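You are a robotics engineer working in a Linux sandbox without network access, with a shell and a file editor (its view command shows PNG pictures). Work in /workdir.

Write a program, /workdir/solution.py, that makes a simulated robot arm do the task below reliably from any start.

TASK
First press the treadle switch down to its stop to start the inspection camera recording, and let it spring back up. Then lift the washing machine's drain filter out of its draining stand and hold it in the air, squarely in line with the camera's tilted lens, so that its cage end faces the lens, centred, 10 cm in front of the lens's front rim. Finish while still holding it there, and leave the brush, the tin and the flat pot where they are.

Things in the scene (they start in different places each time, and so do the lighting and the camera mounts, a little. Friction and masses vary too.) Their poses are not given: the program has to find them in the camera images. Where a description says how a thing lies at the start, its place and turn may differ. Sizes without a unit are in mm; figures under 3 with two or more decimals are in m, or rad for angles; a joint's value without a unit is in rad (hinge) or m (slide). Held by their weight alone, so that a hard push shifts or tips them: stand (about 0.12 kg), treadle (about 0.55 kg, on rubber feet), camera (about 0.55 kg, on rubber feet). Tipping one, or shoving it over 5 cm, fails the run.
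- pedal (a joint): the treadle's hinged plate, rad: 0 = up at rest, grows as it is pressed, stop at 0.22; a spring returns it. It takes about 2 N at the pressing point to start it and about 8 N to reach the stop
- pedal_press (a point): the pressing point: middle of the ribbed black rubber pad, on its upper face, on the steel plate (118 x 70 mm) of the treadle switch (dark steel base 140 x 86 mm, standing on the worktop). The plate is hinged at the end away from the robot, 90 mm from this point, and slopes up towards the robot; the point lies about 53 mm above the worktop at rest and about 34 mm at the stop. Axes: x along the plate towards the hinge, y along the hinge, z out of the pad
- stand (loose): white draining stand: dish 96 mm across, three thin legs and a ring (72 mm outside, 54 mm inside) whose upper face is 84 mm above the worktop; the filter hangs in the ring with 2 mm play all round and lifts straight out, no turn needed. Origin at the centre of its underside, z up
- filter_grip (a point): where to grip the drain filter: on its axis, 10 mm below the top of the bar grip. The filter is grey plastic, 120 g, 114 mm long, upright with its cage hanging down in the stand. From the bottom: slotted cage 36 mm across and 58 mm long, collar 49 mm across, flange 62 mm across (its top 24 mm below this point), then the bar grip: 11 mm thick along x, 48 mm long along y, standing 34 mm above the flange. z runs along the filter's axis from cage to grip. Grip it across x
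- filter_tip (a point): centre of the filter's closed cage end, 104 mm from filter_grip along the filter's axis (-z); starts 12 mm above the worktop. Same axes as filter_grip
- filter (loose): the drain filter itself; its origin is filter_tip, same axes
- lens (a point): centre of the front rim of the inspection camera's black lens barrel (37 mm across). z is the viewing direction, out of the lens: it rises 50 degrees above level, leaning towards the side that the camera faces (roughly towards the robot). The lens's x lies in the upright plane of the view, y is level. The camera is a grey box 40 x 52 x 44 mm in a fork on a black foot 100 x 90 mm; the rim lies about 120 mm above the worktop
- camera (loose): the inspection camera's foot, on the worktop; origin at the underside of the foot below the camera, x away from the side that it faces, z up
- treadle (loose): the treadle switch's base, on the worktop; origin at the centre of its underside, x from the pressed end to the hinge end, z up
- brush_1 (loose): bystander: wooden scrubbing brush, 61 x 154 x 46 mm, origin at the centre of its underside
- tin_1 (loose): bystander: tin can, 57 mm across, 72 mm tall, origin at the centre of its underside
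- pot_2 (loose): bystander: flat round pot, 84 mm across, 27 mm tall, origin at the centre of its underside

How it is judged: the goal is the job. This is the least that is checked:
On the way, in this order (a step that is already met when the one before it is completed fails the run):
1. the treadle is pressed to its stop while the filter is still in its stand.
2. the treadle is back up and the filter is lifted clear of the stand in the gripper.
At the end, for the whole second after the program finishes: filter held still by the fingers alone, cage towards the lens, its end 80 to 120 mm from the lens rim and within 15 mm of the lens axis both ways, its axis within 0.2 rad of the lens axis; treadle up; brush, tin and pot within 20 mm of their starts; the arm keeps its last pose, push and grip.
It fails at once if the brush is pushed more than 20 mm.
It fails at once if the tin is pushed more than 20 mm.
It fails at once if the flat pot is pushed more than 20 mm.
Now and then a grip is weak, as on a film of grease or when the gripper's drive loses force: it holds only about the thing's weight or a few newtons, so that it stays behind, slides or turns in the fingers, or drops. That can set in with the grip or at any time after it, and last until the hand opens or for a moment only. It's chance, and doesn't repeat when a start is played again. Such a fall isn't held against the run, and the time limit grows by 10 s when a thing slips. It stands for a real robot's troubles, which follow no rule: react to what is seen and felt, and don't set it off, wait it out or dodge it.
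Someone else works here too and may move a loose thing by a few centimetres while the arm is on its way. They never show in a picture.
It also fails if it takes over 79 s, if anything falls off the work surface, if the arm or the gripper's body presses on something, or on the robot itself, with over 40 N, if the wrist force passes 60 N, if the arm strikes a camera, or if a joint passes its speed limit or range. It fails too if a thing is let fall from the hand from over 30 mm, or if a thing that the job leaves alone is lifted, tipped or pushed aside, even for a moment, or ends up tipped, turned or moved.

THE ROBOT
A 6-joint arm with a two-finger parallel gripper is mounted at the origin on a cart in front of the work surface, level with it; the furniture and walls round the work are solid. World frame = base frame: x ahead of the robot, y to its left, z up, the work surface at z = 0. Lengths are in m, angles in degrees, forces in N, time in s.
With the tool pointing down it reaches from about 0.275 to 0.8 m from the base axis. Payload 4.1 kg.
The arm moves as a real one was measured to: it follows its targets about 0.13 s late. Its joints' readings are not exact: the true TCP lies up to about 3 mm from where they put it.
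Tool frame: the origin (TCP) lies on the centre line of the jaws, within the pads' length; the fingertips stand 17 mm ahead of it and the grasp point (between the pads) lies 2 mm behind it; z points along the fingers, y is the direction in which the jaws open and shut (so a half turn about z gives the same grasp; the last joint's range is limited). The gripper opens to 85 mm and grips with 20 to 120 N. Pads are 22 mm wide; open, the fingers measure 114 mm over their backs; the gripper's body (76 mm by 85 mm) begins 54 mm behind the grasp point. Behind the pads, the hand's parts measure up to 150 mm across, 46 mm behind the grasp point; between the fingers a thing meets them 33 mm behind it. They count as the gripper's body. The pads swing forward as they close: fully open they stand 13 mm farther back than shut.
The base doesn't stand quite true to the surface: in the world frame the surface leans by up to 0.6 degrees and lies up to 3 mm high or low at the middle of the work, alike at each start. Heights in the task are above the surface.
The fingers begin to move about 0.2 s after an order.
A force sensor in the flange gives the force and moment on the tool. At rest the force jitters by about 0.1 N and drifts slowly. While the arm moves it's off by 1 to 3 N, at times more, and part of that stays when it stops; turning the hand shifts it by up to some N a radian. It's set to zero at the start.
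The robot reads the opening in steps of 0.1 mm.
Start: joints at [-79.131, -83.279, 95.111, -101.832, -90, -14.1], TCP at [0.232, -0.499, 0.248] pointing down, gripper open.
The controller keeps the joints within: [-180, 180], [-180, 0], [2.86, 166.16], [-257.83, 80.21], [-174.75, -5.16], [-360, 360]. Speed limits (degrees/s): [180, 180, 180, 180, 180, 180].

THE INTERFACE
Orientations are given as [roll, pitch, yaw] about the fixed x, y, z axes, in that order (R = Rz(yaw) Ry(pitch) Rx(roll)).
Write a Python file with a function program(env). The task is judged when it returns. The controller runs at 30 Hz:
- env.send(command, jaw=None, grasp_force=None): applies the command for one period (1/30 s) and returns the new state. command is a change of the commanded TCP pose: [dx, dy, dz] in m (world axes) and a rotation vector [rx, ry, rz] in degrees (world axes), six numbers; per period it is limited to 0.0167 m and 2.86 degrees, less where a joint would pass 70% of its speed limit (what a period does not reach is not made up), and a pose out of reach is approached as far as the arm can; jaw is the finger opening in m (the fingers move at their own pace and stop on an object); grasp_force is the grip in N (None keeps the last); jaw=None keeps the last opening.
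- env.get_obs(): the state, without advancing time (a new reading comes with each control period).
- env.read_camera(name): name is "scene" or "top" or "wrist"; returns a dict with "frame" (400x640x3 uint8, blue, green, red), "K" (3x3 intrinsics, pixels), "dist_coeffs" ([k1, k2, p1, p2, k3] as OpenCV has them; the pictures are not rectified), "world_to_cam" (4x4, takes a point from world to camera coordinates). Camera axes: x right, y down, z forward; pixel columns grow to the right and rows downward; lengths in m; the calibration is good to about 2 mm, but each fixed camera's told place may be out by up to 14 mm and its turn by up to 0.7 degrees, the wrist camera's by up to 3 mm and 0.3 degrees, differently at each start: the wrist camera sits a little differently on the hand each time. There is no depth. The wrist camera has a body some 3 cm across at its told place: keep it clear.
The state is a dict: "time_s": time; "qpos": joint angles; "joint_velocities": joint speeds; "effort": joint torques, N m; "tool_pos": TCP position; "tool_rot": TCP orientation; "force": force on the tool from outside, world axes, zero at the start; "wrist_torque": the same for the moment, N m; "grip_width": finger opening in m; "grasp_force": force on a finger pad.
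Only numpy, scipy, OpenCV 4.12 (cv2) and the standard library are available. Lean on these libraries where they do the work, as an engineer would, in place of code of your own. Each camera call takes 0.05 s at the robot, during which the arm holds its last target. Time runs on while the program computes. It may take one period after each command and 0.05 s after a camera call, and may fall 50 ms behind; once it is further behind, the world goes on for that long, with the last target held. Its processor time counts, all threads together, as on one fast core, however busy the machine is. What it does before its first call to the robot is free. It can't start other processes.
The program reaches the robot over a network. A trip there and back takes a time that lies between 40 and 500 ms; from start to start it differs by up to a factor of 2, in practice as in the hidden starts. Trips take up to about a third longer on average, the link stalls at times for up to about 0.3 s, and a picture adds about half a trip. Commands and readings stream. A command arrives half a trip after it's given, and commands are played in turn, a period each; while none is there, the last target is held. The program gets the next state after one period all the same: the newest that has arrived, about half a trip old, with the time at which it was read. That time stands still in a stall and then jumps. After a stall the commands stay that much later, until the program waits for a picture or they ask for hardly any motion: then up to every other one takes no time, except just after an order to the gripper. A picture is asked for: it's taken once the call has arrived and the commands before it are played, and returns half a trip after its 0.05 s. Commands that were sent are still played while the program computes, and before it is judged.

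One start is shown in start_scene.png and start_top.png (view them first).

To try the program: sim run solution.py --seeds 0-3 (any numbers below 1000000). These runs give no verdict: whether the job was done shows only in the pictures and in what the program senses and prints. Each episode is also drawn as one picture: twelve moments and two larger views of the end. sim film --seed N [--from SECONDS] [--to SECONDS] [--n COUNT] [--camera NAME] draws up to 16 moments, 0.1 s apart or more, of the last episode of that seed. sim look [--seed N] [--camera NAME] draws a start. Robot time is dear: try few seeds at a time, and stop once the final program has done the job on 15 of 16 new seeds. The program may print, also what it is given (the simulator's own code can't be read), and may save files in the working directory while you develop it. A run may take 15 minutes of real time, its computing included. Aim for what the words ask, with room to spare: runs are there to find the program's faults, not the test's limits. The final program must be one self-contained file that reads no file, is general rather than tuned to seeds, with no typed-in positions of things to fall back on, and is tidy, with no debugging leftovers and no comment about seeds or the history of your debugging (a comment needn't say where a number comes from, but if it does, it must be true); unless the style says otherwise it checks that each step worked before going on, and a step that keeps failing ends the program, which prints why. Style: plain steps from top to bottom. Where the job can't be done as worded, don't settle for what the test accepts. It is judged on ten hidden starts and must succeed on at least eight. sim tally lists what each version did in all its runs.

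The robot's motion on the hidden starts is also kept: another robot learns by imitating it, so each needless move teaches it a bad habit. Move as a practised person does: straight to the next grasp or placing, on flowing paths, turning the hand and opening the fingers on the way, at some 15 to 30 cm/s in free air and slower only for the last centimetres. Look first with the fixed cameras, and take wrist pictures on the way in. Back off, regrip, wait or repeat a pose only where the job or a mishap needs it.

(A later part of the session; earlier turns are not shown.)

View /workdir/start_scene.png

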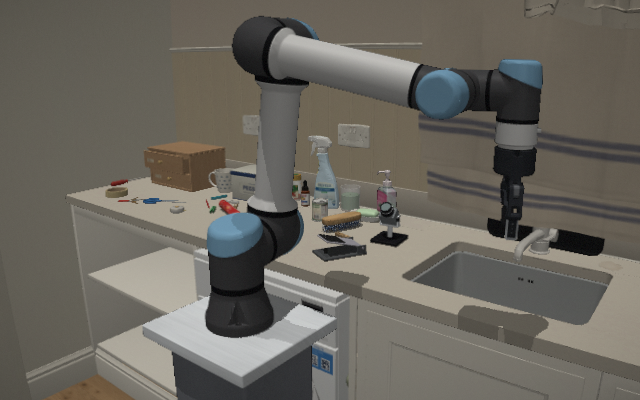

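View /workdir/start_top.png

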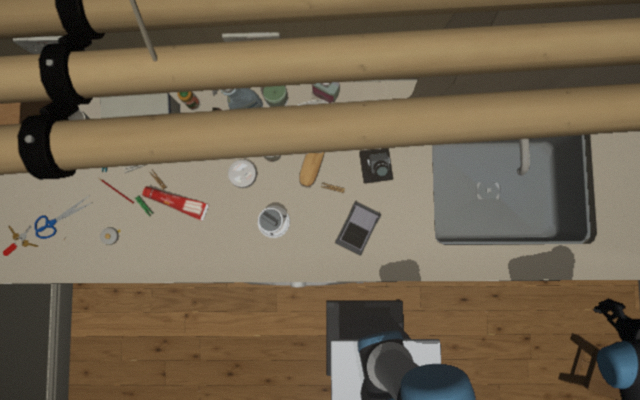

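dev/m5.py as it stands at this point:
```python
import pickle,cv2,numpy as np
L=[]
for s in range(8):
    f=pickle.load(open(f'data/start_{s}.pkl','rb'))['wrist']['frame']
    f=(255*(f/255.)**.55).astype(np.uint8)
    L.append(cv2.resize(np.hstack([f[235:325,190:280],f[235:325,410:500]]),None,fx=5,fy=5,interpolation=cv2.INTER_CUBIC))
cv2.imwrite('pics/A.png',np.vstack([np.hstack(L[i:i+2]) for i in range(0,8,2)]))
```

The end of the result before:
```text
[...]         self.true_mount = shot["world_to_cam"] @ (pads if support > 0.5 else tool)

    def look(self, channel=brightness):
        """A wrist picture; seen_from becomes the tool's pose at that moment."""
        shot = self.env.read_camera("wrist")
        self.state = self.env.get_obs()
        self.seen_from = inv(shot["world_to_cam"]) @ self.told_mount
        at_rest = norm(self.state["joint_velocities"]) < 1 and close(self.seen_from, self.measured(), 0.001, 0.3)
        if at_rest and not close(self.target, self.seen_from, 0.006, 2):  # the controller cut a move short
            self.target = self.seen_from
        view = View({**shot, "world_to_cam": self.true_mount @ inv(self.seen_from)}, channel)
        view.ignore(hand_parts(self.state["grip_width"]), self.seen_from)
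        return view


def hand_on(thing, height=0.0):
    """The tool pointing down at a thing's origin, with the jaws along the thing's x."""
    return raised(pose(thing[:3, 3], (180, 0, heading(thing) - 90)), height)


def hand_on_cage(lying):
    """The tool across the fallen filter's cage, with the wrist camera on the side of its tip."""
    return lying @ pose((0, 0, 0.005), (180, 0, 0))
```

```bash
cd /workdir && sim run solution.py --seeds 24 && sim run solution.py --seeds 200-203
```

```text
seed 24: ran (18.82 s, 1.14 s of it while the program computed)
  peaks (forces smoothed over 0.04 s; joint_speed as a share of its limit): {'wrist_N': 27.44, 'joint_speed': 0.37}; upsets: ['camera was moved 35 mm at 4.1 s']
  printed:
    The cage end is 100 mm from the lens, 0.4 mm off its axis and 0.5 degrees out of line.
    Done: the treadle was pressed and the filter is held in line with the lens.
seed 24 drawn, picture: /workdir/pics/film_106_24.png
1 run
seed 200: ran (19.37 s, 1.19 s of it while the program computed)
  peaks (forces smoothed over 0.04 s; joint_speed as a share of its limit): {'wrist_N': 21.54, 'joint_speed': 0.33}
  printed:
    The cage end is 100 mm from the lens, 1.8 mm off its axis and 0.4 degrees out of line.
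    Done: the treadle was pressed and the filter is held in line with the lens.
seed 201: ran (20.47 s, 1.13 s of it while the program computed)
  peaks (forces smoothed over 0.04 s; joint_speed as a share of its limit): {'wrist_N': 26.93, 'joint_speed': 0.4}
  printed:
    The cage end is 100 mm from the lens, 1.0 mm off its axis and 0.1 degrees out of line.
    Done: the treadle was pressed and the filter is held in line with the lens.
seed 202: ran (20.11 s, 1.17 s of it while the program computed)
  peaks (forces smoothed over 0.04 s; joint_speed as a share of its limit): {'wrist_N': 26.51, 'joint_speed': 0.33}
  printed:
    The cage end is 100 mm from the lens, 1.3 mm off its axis and 0.2 degrees out of line.
    Done: the treadle was pressed and the filter is held in line with the lens.
seed 203: ran (18.78 s, 1.16 s of it while the program computed)
  peaks (forces smoothed over 0.04 s; joint_speed as a share of its limit): {'wrist_N': 21.93, 'joint_speed': 0.38}
  printed:
    The cage end is 101 mm from the lens, 1.0 mm off its axis and 0.1 degrees out of line.
    Done: the treadle was pressed and the filter is held in line with the lens.
seed 200 drawn, picture: /workdir/pics/film_110_200.png
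seed 201 drawn, picture: /workdir/pics/film_110_201.png
seed 202 drawn, picture: /workdir/pics/film_110_202.png
seed 203 drawn, picture: /workdir/pics/film_110_203.png
4 run
```

View /workdir/pics/film_110_200.png

View /workdir/pics/film_110_202.png

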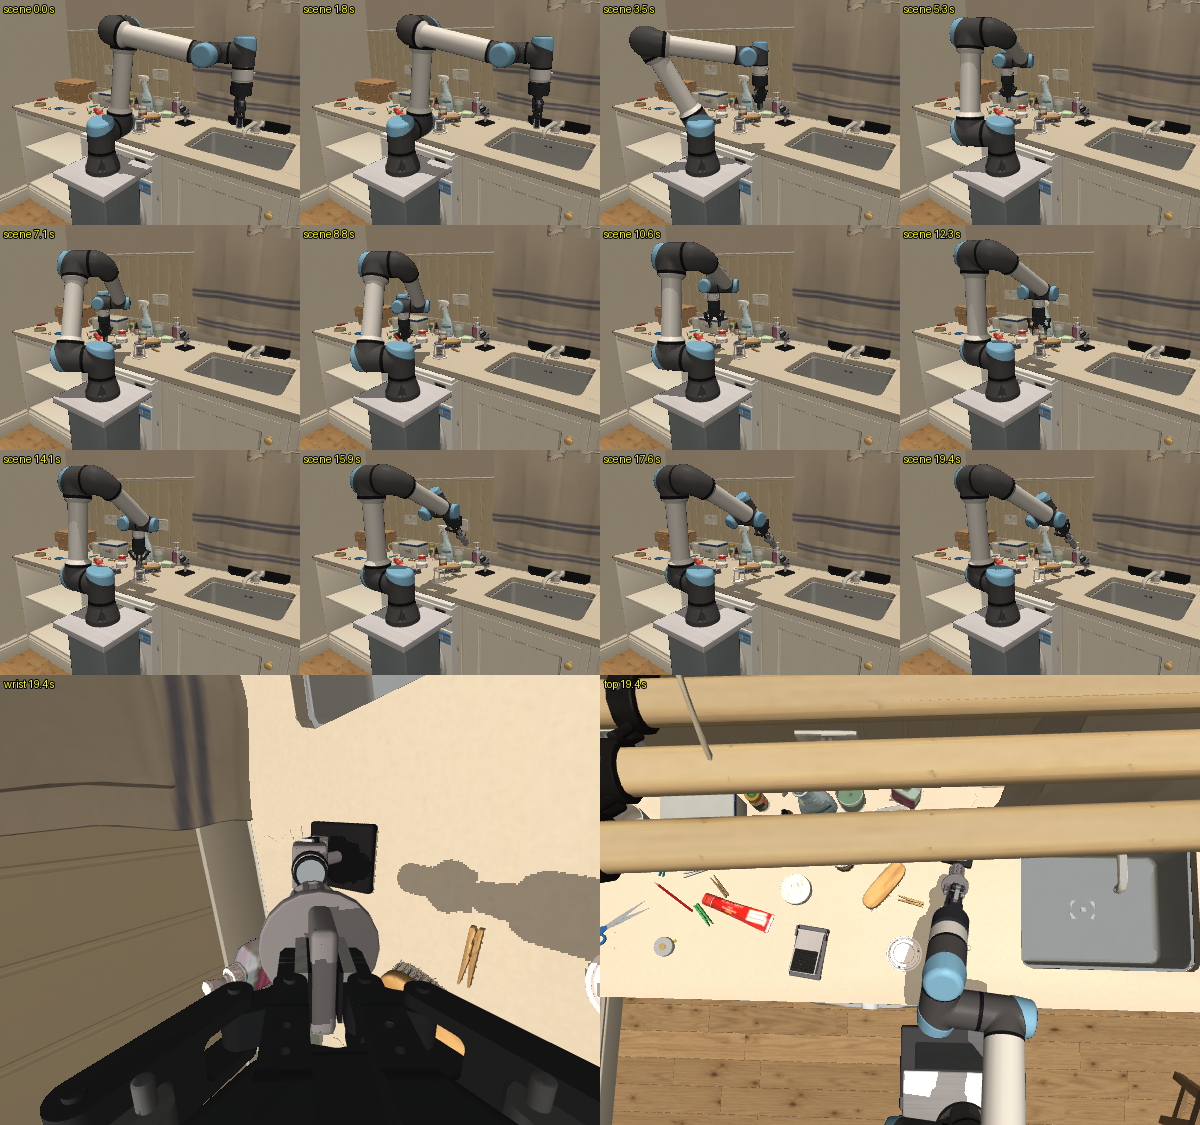

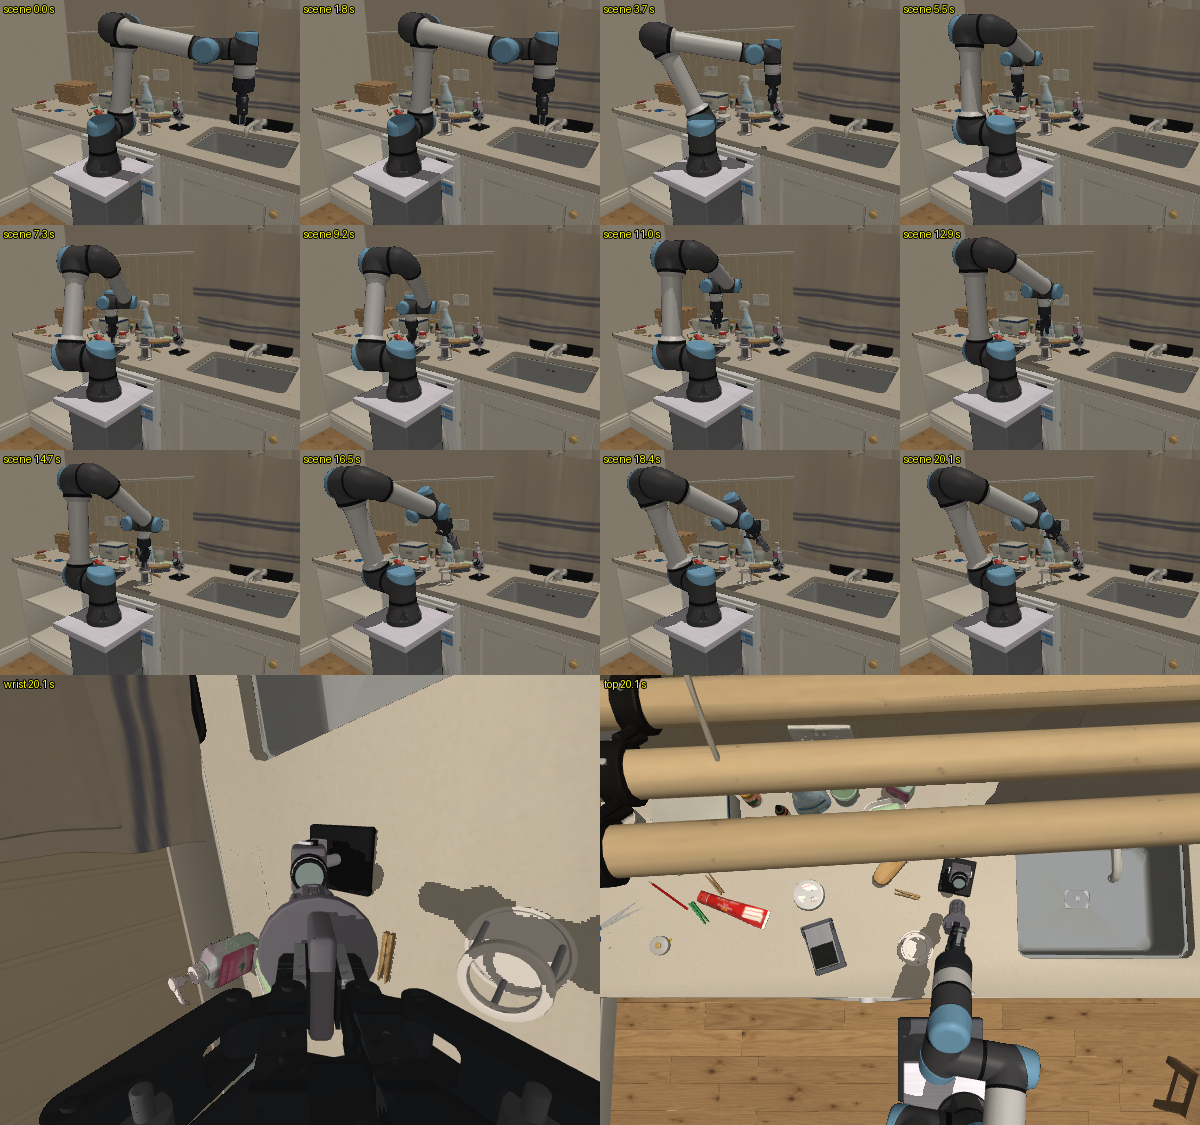

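```bash
cd /workdir && sim run solution.py --seeds 204-209
```

```text
seed 204: ran (19.47 s, 1.15 s of it while the program computed)
  peaks (forces smoothed over 0.04 s; joint_speed as a share of its limit): {'wrist_N': 26.3, 'joint_speed': 0.39}
  printed:
    The cage end is 101 mm from the lens, 0.7 mm off its axis and 0.1 degrees out of line.
    Done: the treadle was pressed and the filter is held in line with the lens.
seed 205: ran (20.84 s, 1.14 s of it while the program computed)
  peaks (forces smoothed over 0.04 s; joint_speed as a share of its limit): {'wrist_N': 24.13, 'joint_speed': 0.38}
  printed:
    The cage end is 101 mm from the lens, 1.3 mm off its axis and 0.4 degrees out of line.
    Done: the treadle was pressed and the filter is held in line with the lens.
seed 206: ran (20.19 s, 1.18 s of it while the program computed)
  peaks (forces smoothed over 0.04 s; joint_speed as a share of its limit): {'wrist_N': 25.27, 'joint_speed': 0.29}
  printed:
    The cage end is 100 mm from the lens, 1.2 mm off its axis and 0.1 degrees out of line.
    Done: the treadle was pressed and the filter is held in line with the lens.
seed 207: ran (19.82 s, 1.2 s of it while the program computed)
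  peaks (forces smoothed over 0.04 s; joint_speed as a share of its limit): {'wrist_N': 25.35, 'joint_speed': 0.38}
  printed:
    The cage end is 102 mm from the lens, 0.4 mm off its axis and 0.3 degrees out of line.
    Done: the treadle was pressed and the filter is held in line with the lens.
seed 208: ran (22.92 s, 1.18 s of it while the program computed)
  peaks (forces smoothed over 0.04 s; joint_speed as a share of its limit): {'wrist_N': 24.51, 'joint_speed': 0.25}
  printed:
    The filter was not gripped, or slipped from the fingers; trying again.
    The cage end is 102 mm from the lens, 0.6 mm off its axis and 0.6 degrees out of line.
    Done: the treadle was pressed and the filter is held in line with the lens.
seed 209: ran (19.67 s, 1.13 s of it while the program computed)
  peaks (forces smoothed over 0.04 s; joint_speed as a share of its limit): {'wrist_N': 27.31, 'joint_speed': 0.39}
  printed:
    The cage end is 101 mm from the lens, 0.9 mm off its axis and 0.1 degrees out of line.
    Done: the treadle was pressed and the filter is held in line with the lens.
seed 204 drawn, picture: /workdir/pics/film_116_204.png
seed 205 drawn, picture: /workdir/pics/film_116_205.png
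seed 206 drawn, picture: /workdir/pics/film_116_206.png
seed 207 drawn, picture: /workdir/pics/film_116_207.png
seed 208 drawn, picture: /workdir/pics/film_116_208.png
seed 209 drawn, picture: /workdir/pics/film_116_209.png
6 run
```

```bash
cd /workdir && sim film --seed 208 --from 11 --to 19 --n 16 --camera wrist
```

```text
picture: /workdir/pics/part_1_208.png
```

View /workdir/pics/part_1_208.png

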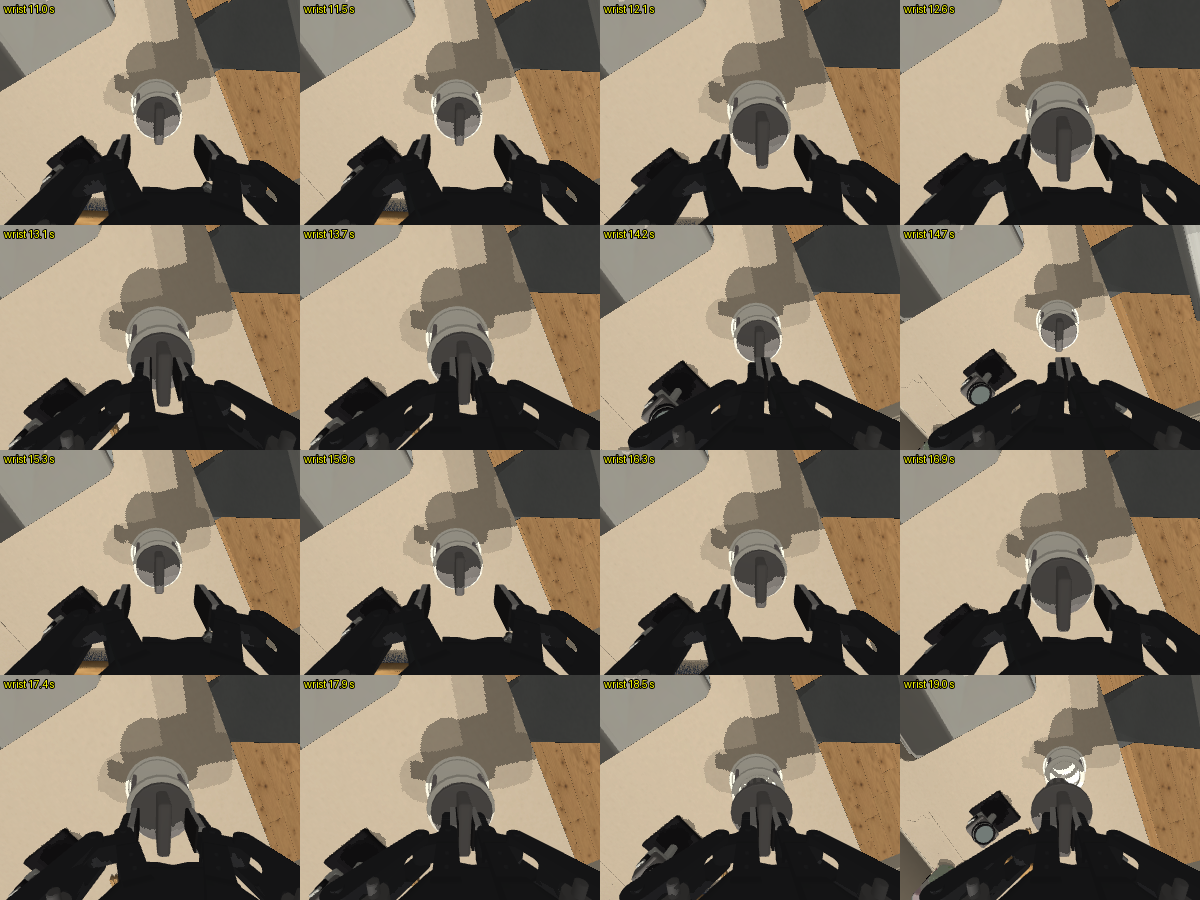

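```bash
cd /workdir && sim run solution.py --seeds 210-215; sim tally | tail -3
```

```text
seed 210: ran (18.22 s, 1.14 s of it while the program computed)
  peaks (forces smoothed over 0.04 s; joint_speed as a share of its limit): {'wrist_N': 25.58, 'joint_speed': 0.28}; upsets: ['camera was moved 23 mm at 5.3 s']
  printed:
    The cage end is 98 mm from the lens, 1.7 mm off its axis and 0.5 degrees out of line.
    Done: the treadle was pressed and the filter is held in line with the lens.
seed 211: ran (21.65 s, 1.51 s of it while the program computed)
  peaks (forces smoothed over 0.04 s; joint_speed as a share of its limit): {'wrist_N': 30.52, 'joint_speed': 0.31}
  printed:
    The filter has shifted in the fingers; allowing for it.
    The filter has shifted in the fingers; allowing for it.
    The cage end is 101 mm from the lens, 1.1 mm off its axis and 0.7 degrees out of line.
    Done: the treadle was pressed and the filter is held in line with the lens.
seed 212: ran (18.21 s, 1.21 s of it while the program computed)
  peaks (forces smoothed over 0.04 s; joint_speed as a share of its limit): {'wrist_N': 22.82, 'joint_speed': 0.31}
  printed:
    The cage end is 100 mm from the lens, 0.6 mm off its axis and 0.0 degrees out of line.
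    Done: the treadle was pressed and the filter is held in line with the lens.
seed 213: ran (23.66 s, 1.18 s of it while the program computed)
  peaks (forces smoothed over 0.04 s; joint_speed as a share of its limit): {'wrist_N': 24.89, 'joint_speed': 0.31}
  printed:
    The filter was not gripped, or slipped from the fingers; trying again.
    The cage end is 102 mm from the lens, 0.7 mm off its axis and 0.1 degrees out of line.
    Done: the treadle was pressed and the filter is held in line with the lens.
seed 214: ran (19.61 s, 1.1 s of it while the program computed)
  peaks (forces smoothed over 0.04 s; joint_speed as a share of its limit): {'wrist_N': 23.42, 'joint_speed': 0.49}; upsets: ['camera was moved 24 mm at 11.1 s']
  printed:
    The cage end is 101 mm from the lens, 2.3 mm off its axis and 0.3 degrees out of line.
    Done: the treadle was pressed and the filter is held in line with the lens.
seed 215: ran (20.77 s, 1.17 s of it while the program computed)
  peaks (forces smoothed over 0.04 s; joint_speed as a share of its limit): {'wrist_N': 29.49, 'joint_speed': 0.34}
  printed:
    The cage end is 100 mm from the lens, 1.4 mm off its axis and 0.2 degrees out of line.
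    Done: the treadle was pressed and the filter is held in line with the lens.
seed 210 drawn, picture: /workdir/pics/film_122_210.png
seed 211 drawn, picture: /workdir/pics/film_122_211.png
seed 212 drawn, picture: /workdir/pics/film_122_212.png
seed 213 drawn, picture: /workdir/pics/film_122_213.png
seed 214 drawn, picture: /workdir/pics/film_122_214.png
seed 215 drawn, picture: /workdir/pics/film_122_215.png
6 run
version 9, dev/rec.py: 6 runs, on seeds 16-21; peak wrist force 28 N, highest fall 0 mm, largest shift of a thing to be left alone 0 mm
version 10, dev/moved.py: 3 runs, on seeds 22-24; peak wrist force 31 N, highest fall 0 mm, largest shift of a thing to be left alone 0 mm
version 11, solution.py as it stands: 17 runs, on seeds 24,200-215; peak wrist force 30 N, highest fall 0 mm, largest shift of a thing to be left alone 0 mm
```

View /workdir/pics/film_122_211.png

```bash
cd /workdir && sim film --seed 211 --from 14.5 --to 22.6 --n 16 --camera wrist; sim film --seed 213 --from 11 --to 20 --n 16 --camera wrist
```

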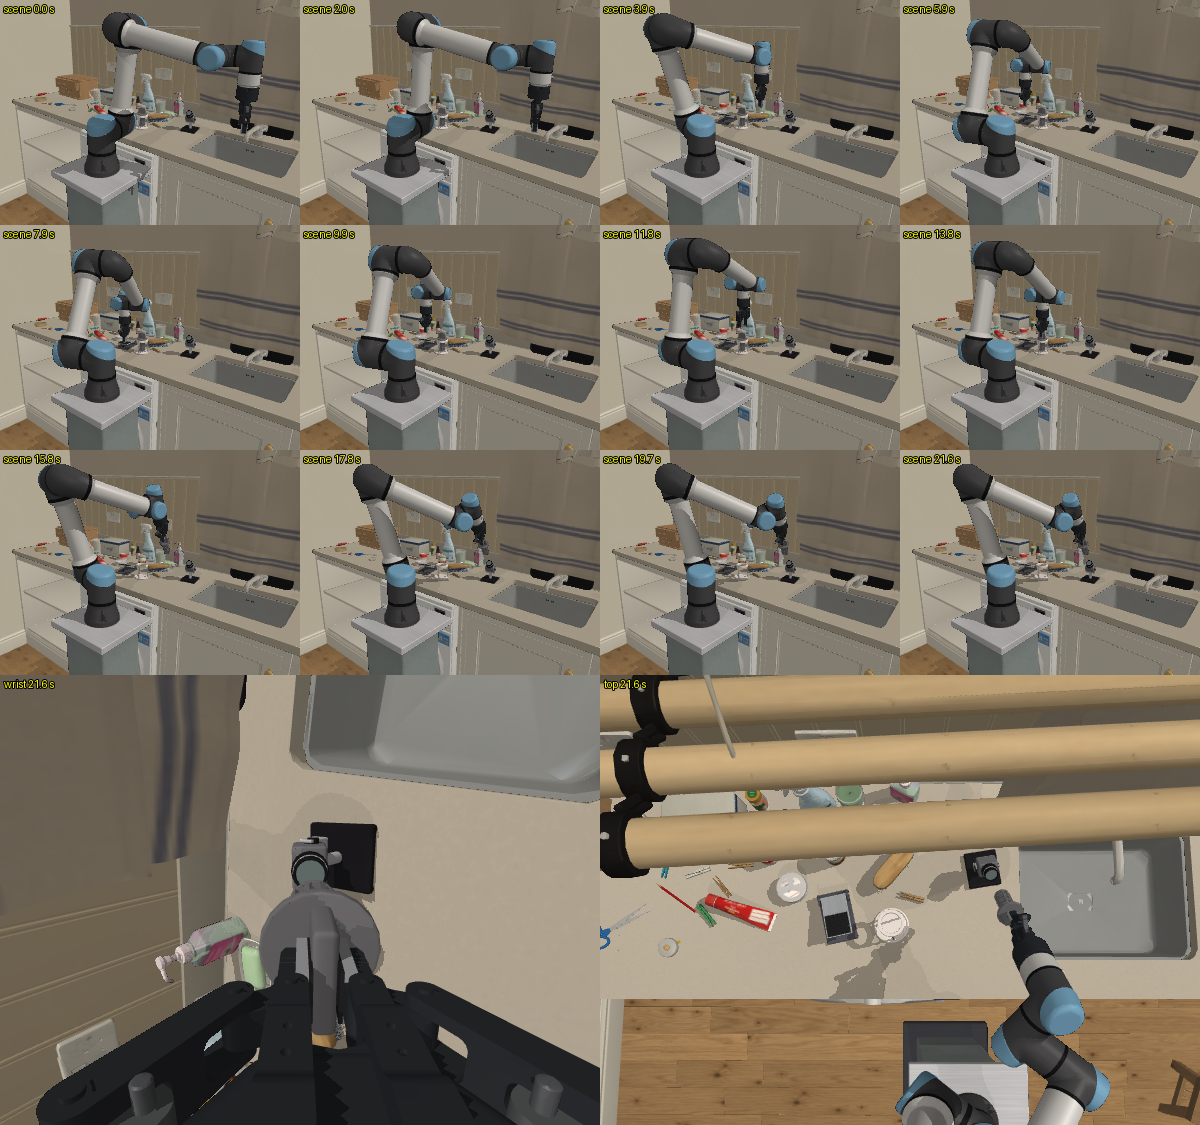

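```text
picture: /workdir/pics/part_2_211.png
picture: /workdir/pics/part_3_213.png
```

View /workdir/pics/part_2_211.png

View /workdir/pics/part_3_213.png

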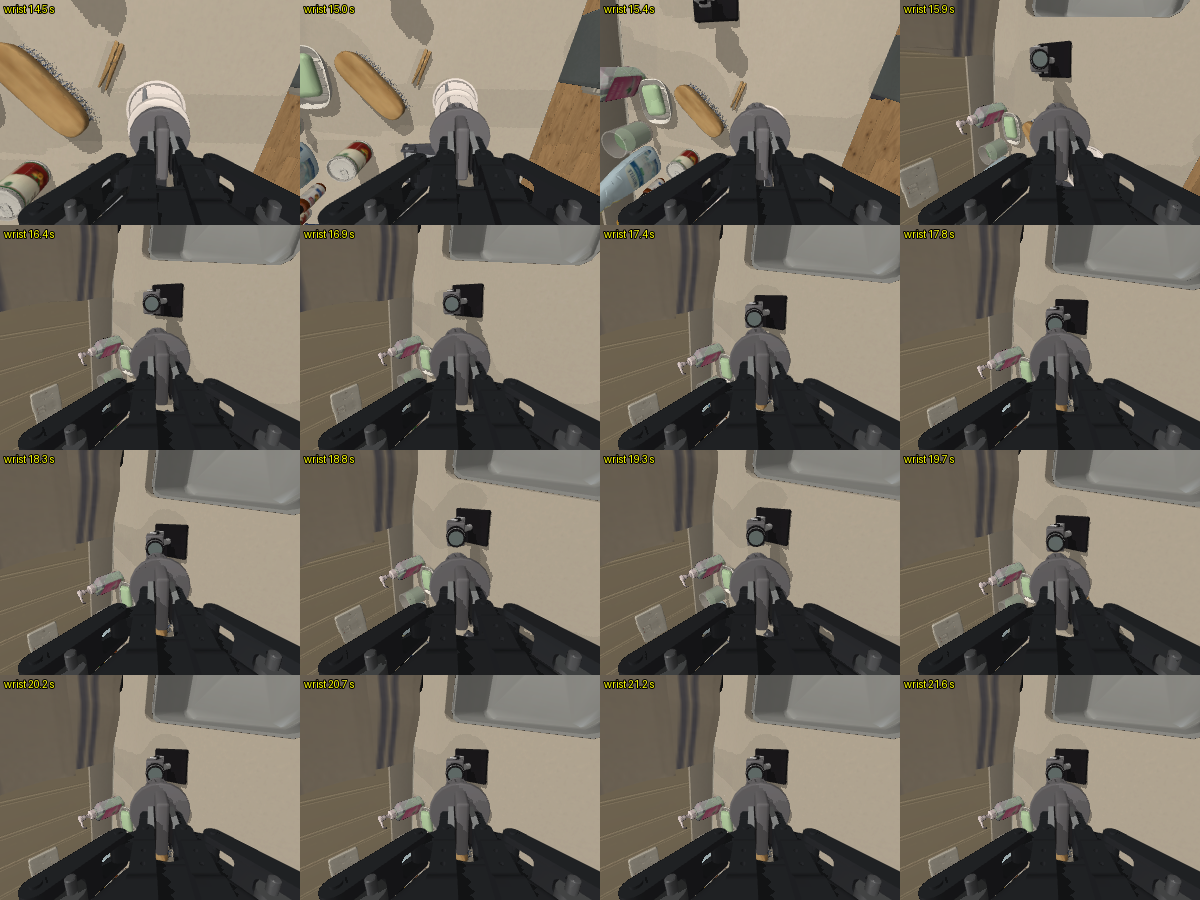

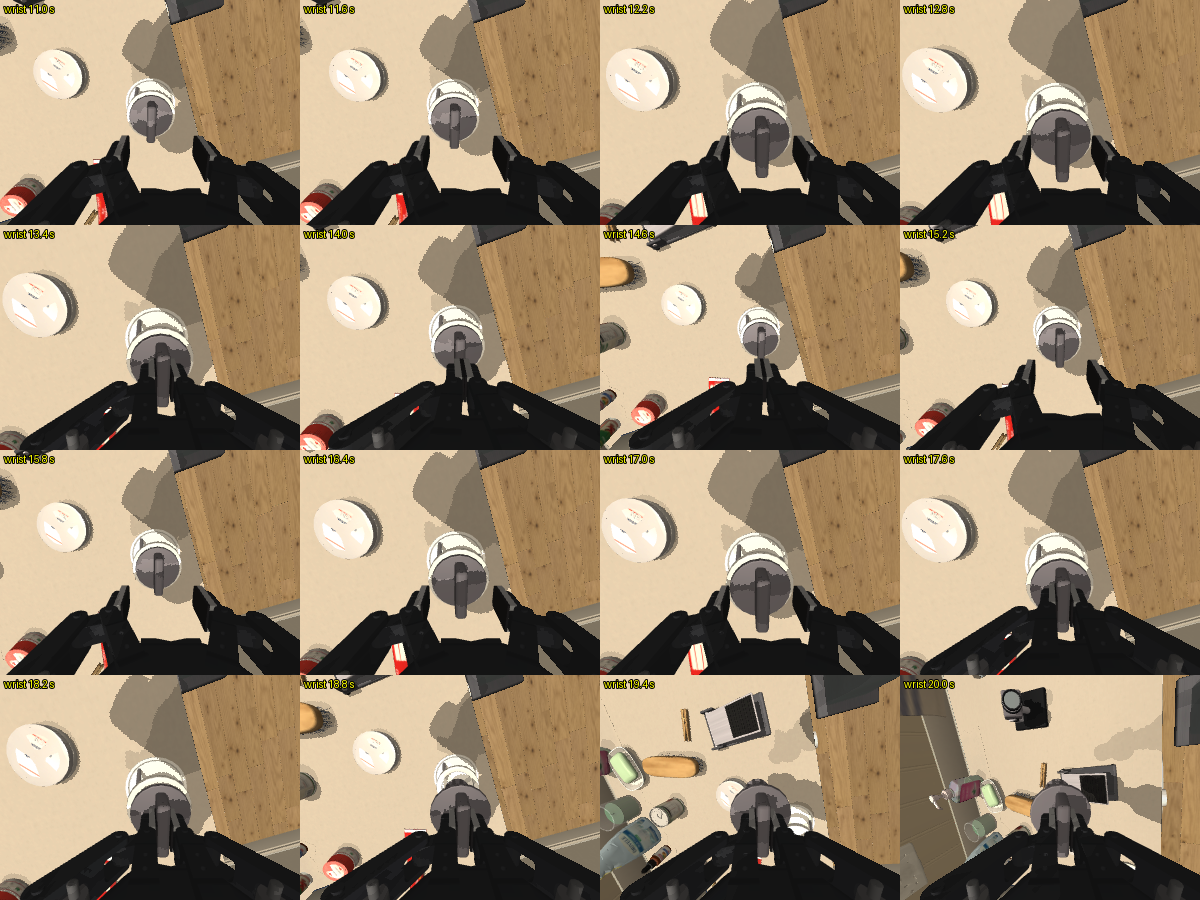

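```bash
cd /workdir && python3 - <<'E'
import cv2,glob,numpy as np
t=[]
for s in range(200,216):
    im=cv2.imread(glob.glob(f'pics/film_*_{s}.png')[0])
    a=im[795:1055,230:410];b=cv2.resize(im[780:1040,720:1080],(270,195));b=cv2.copyMakeBorder(b,0,65,0,0,0)
    c=np.hstack([a,b]);cv2.putText(c,str(s),(190,240),0,.8,(0,255,255),2);t.append(c)
cv2.imwrite('pics/A.png',np.vstack([np.hstack(t[i:i+4]) for i in range(0,16,4)]))
E
python3 -m pyflakes solution.py 2>&1 | head; grep -n "open(\|seed\|import " solution.py
```

View /workdir/pics/A.png

```text
7:from collections import deque, namedtuple
9:import cv2
10:import numpy as np
11:from numpy.linalg import inv, norm
12:from scipy.optimize import least_squares
13:from scipy.spatial.transform import Rotation
```

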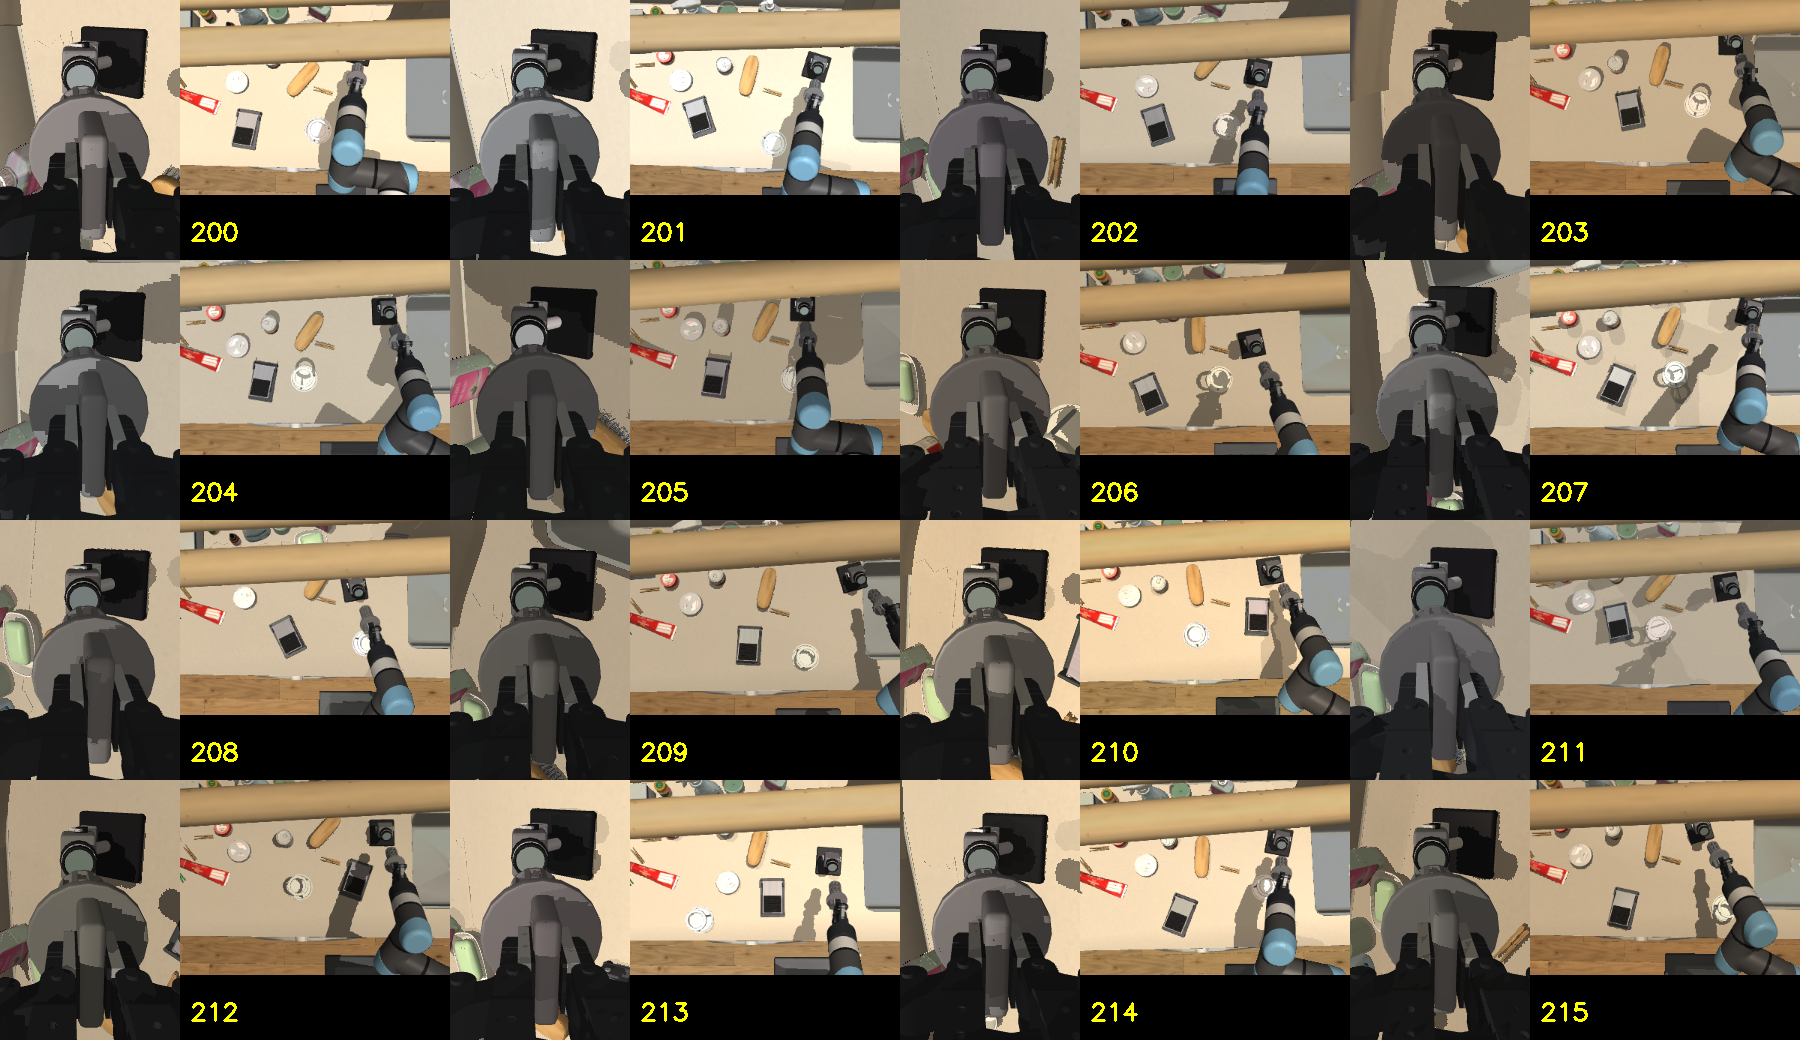

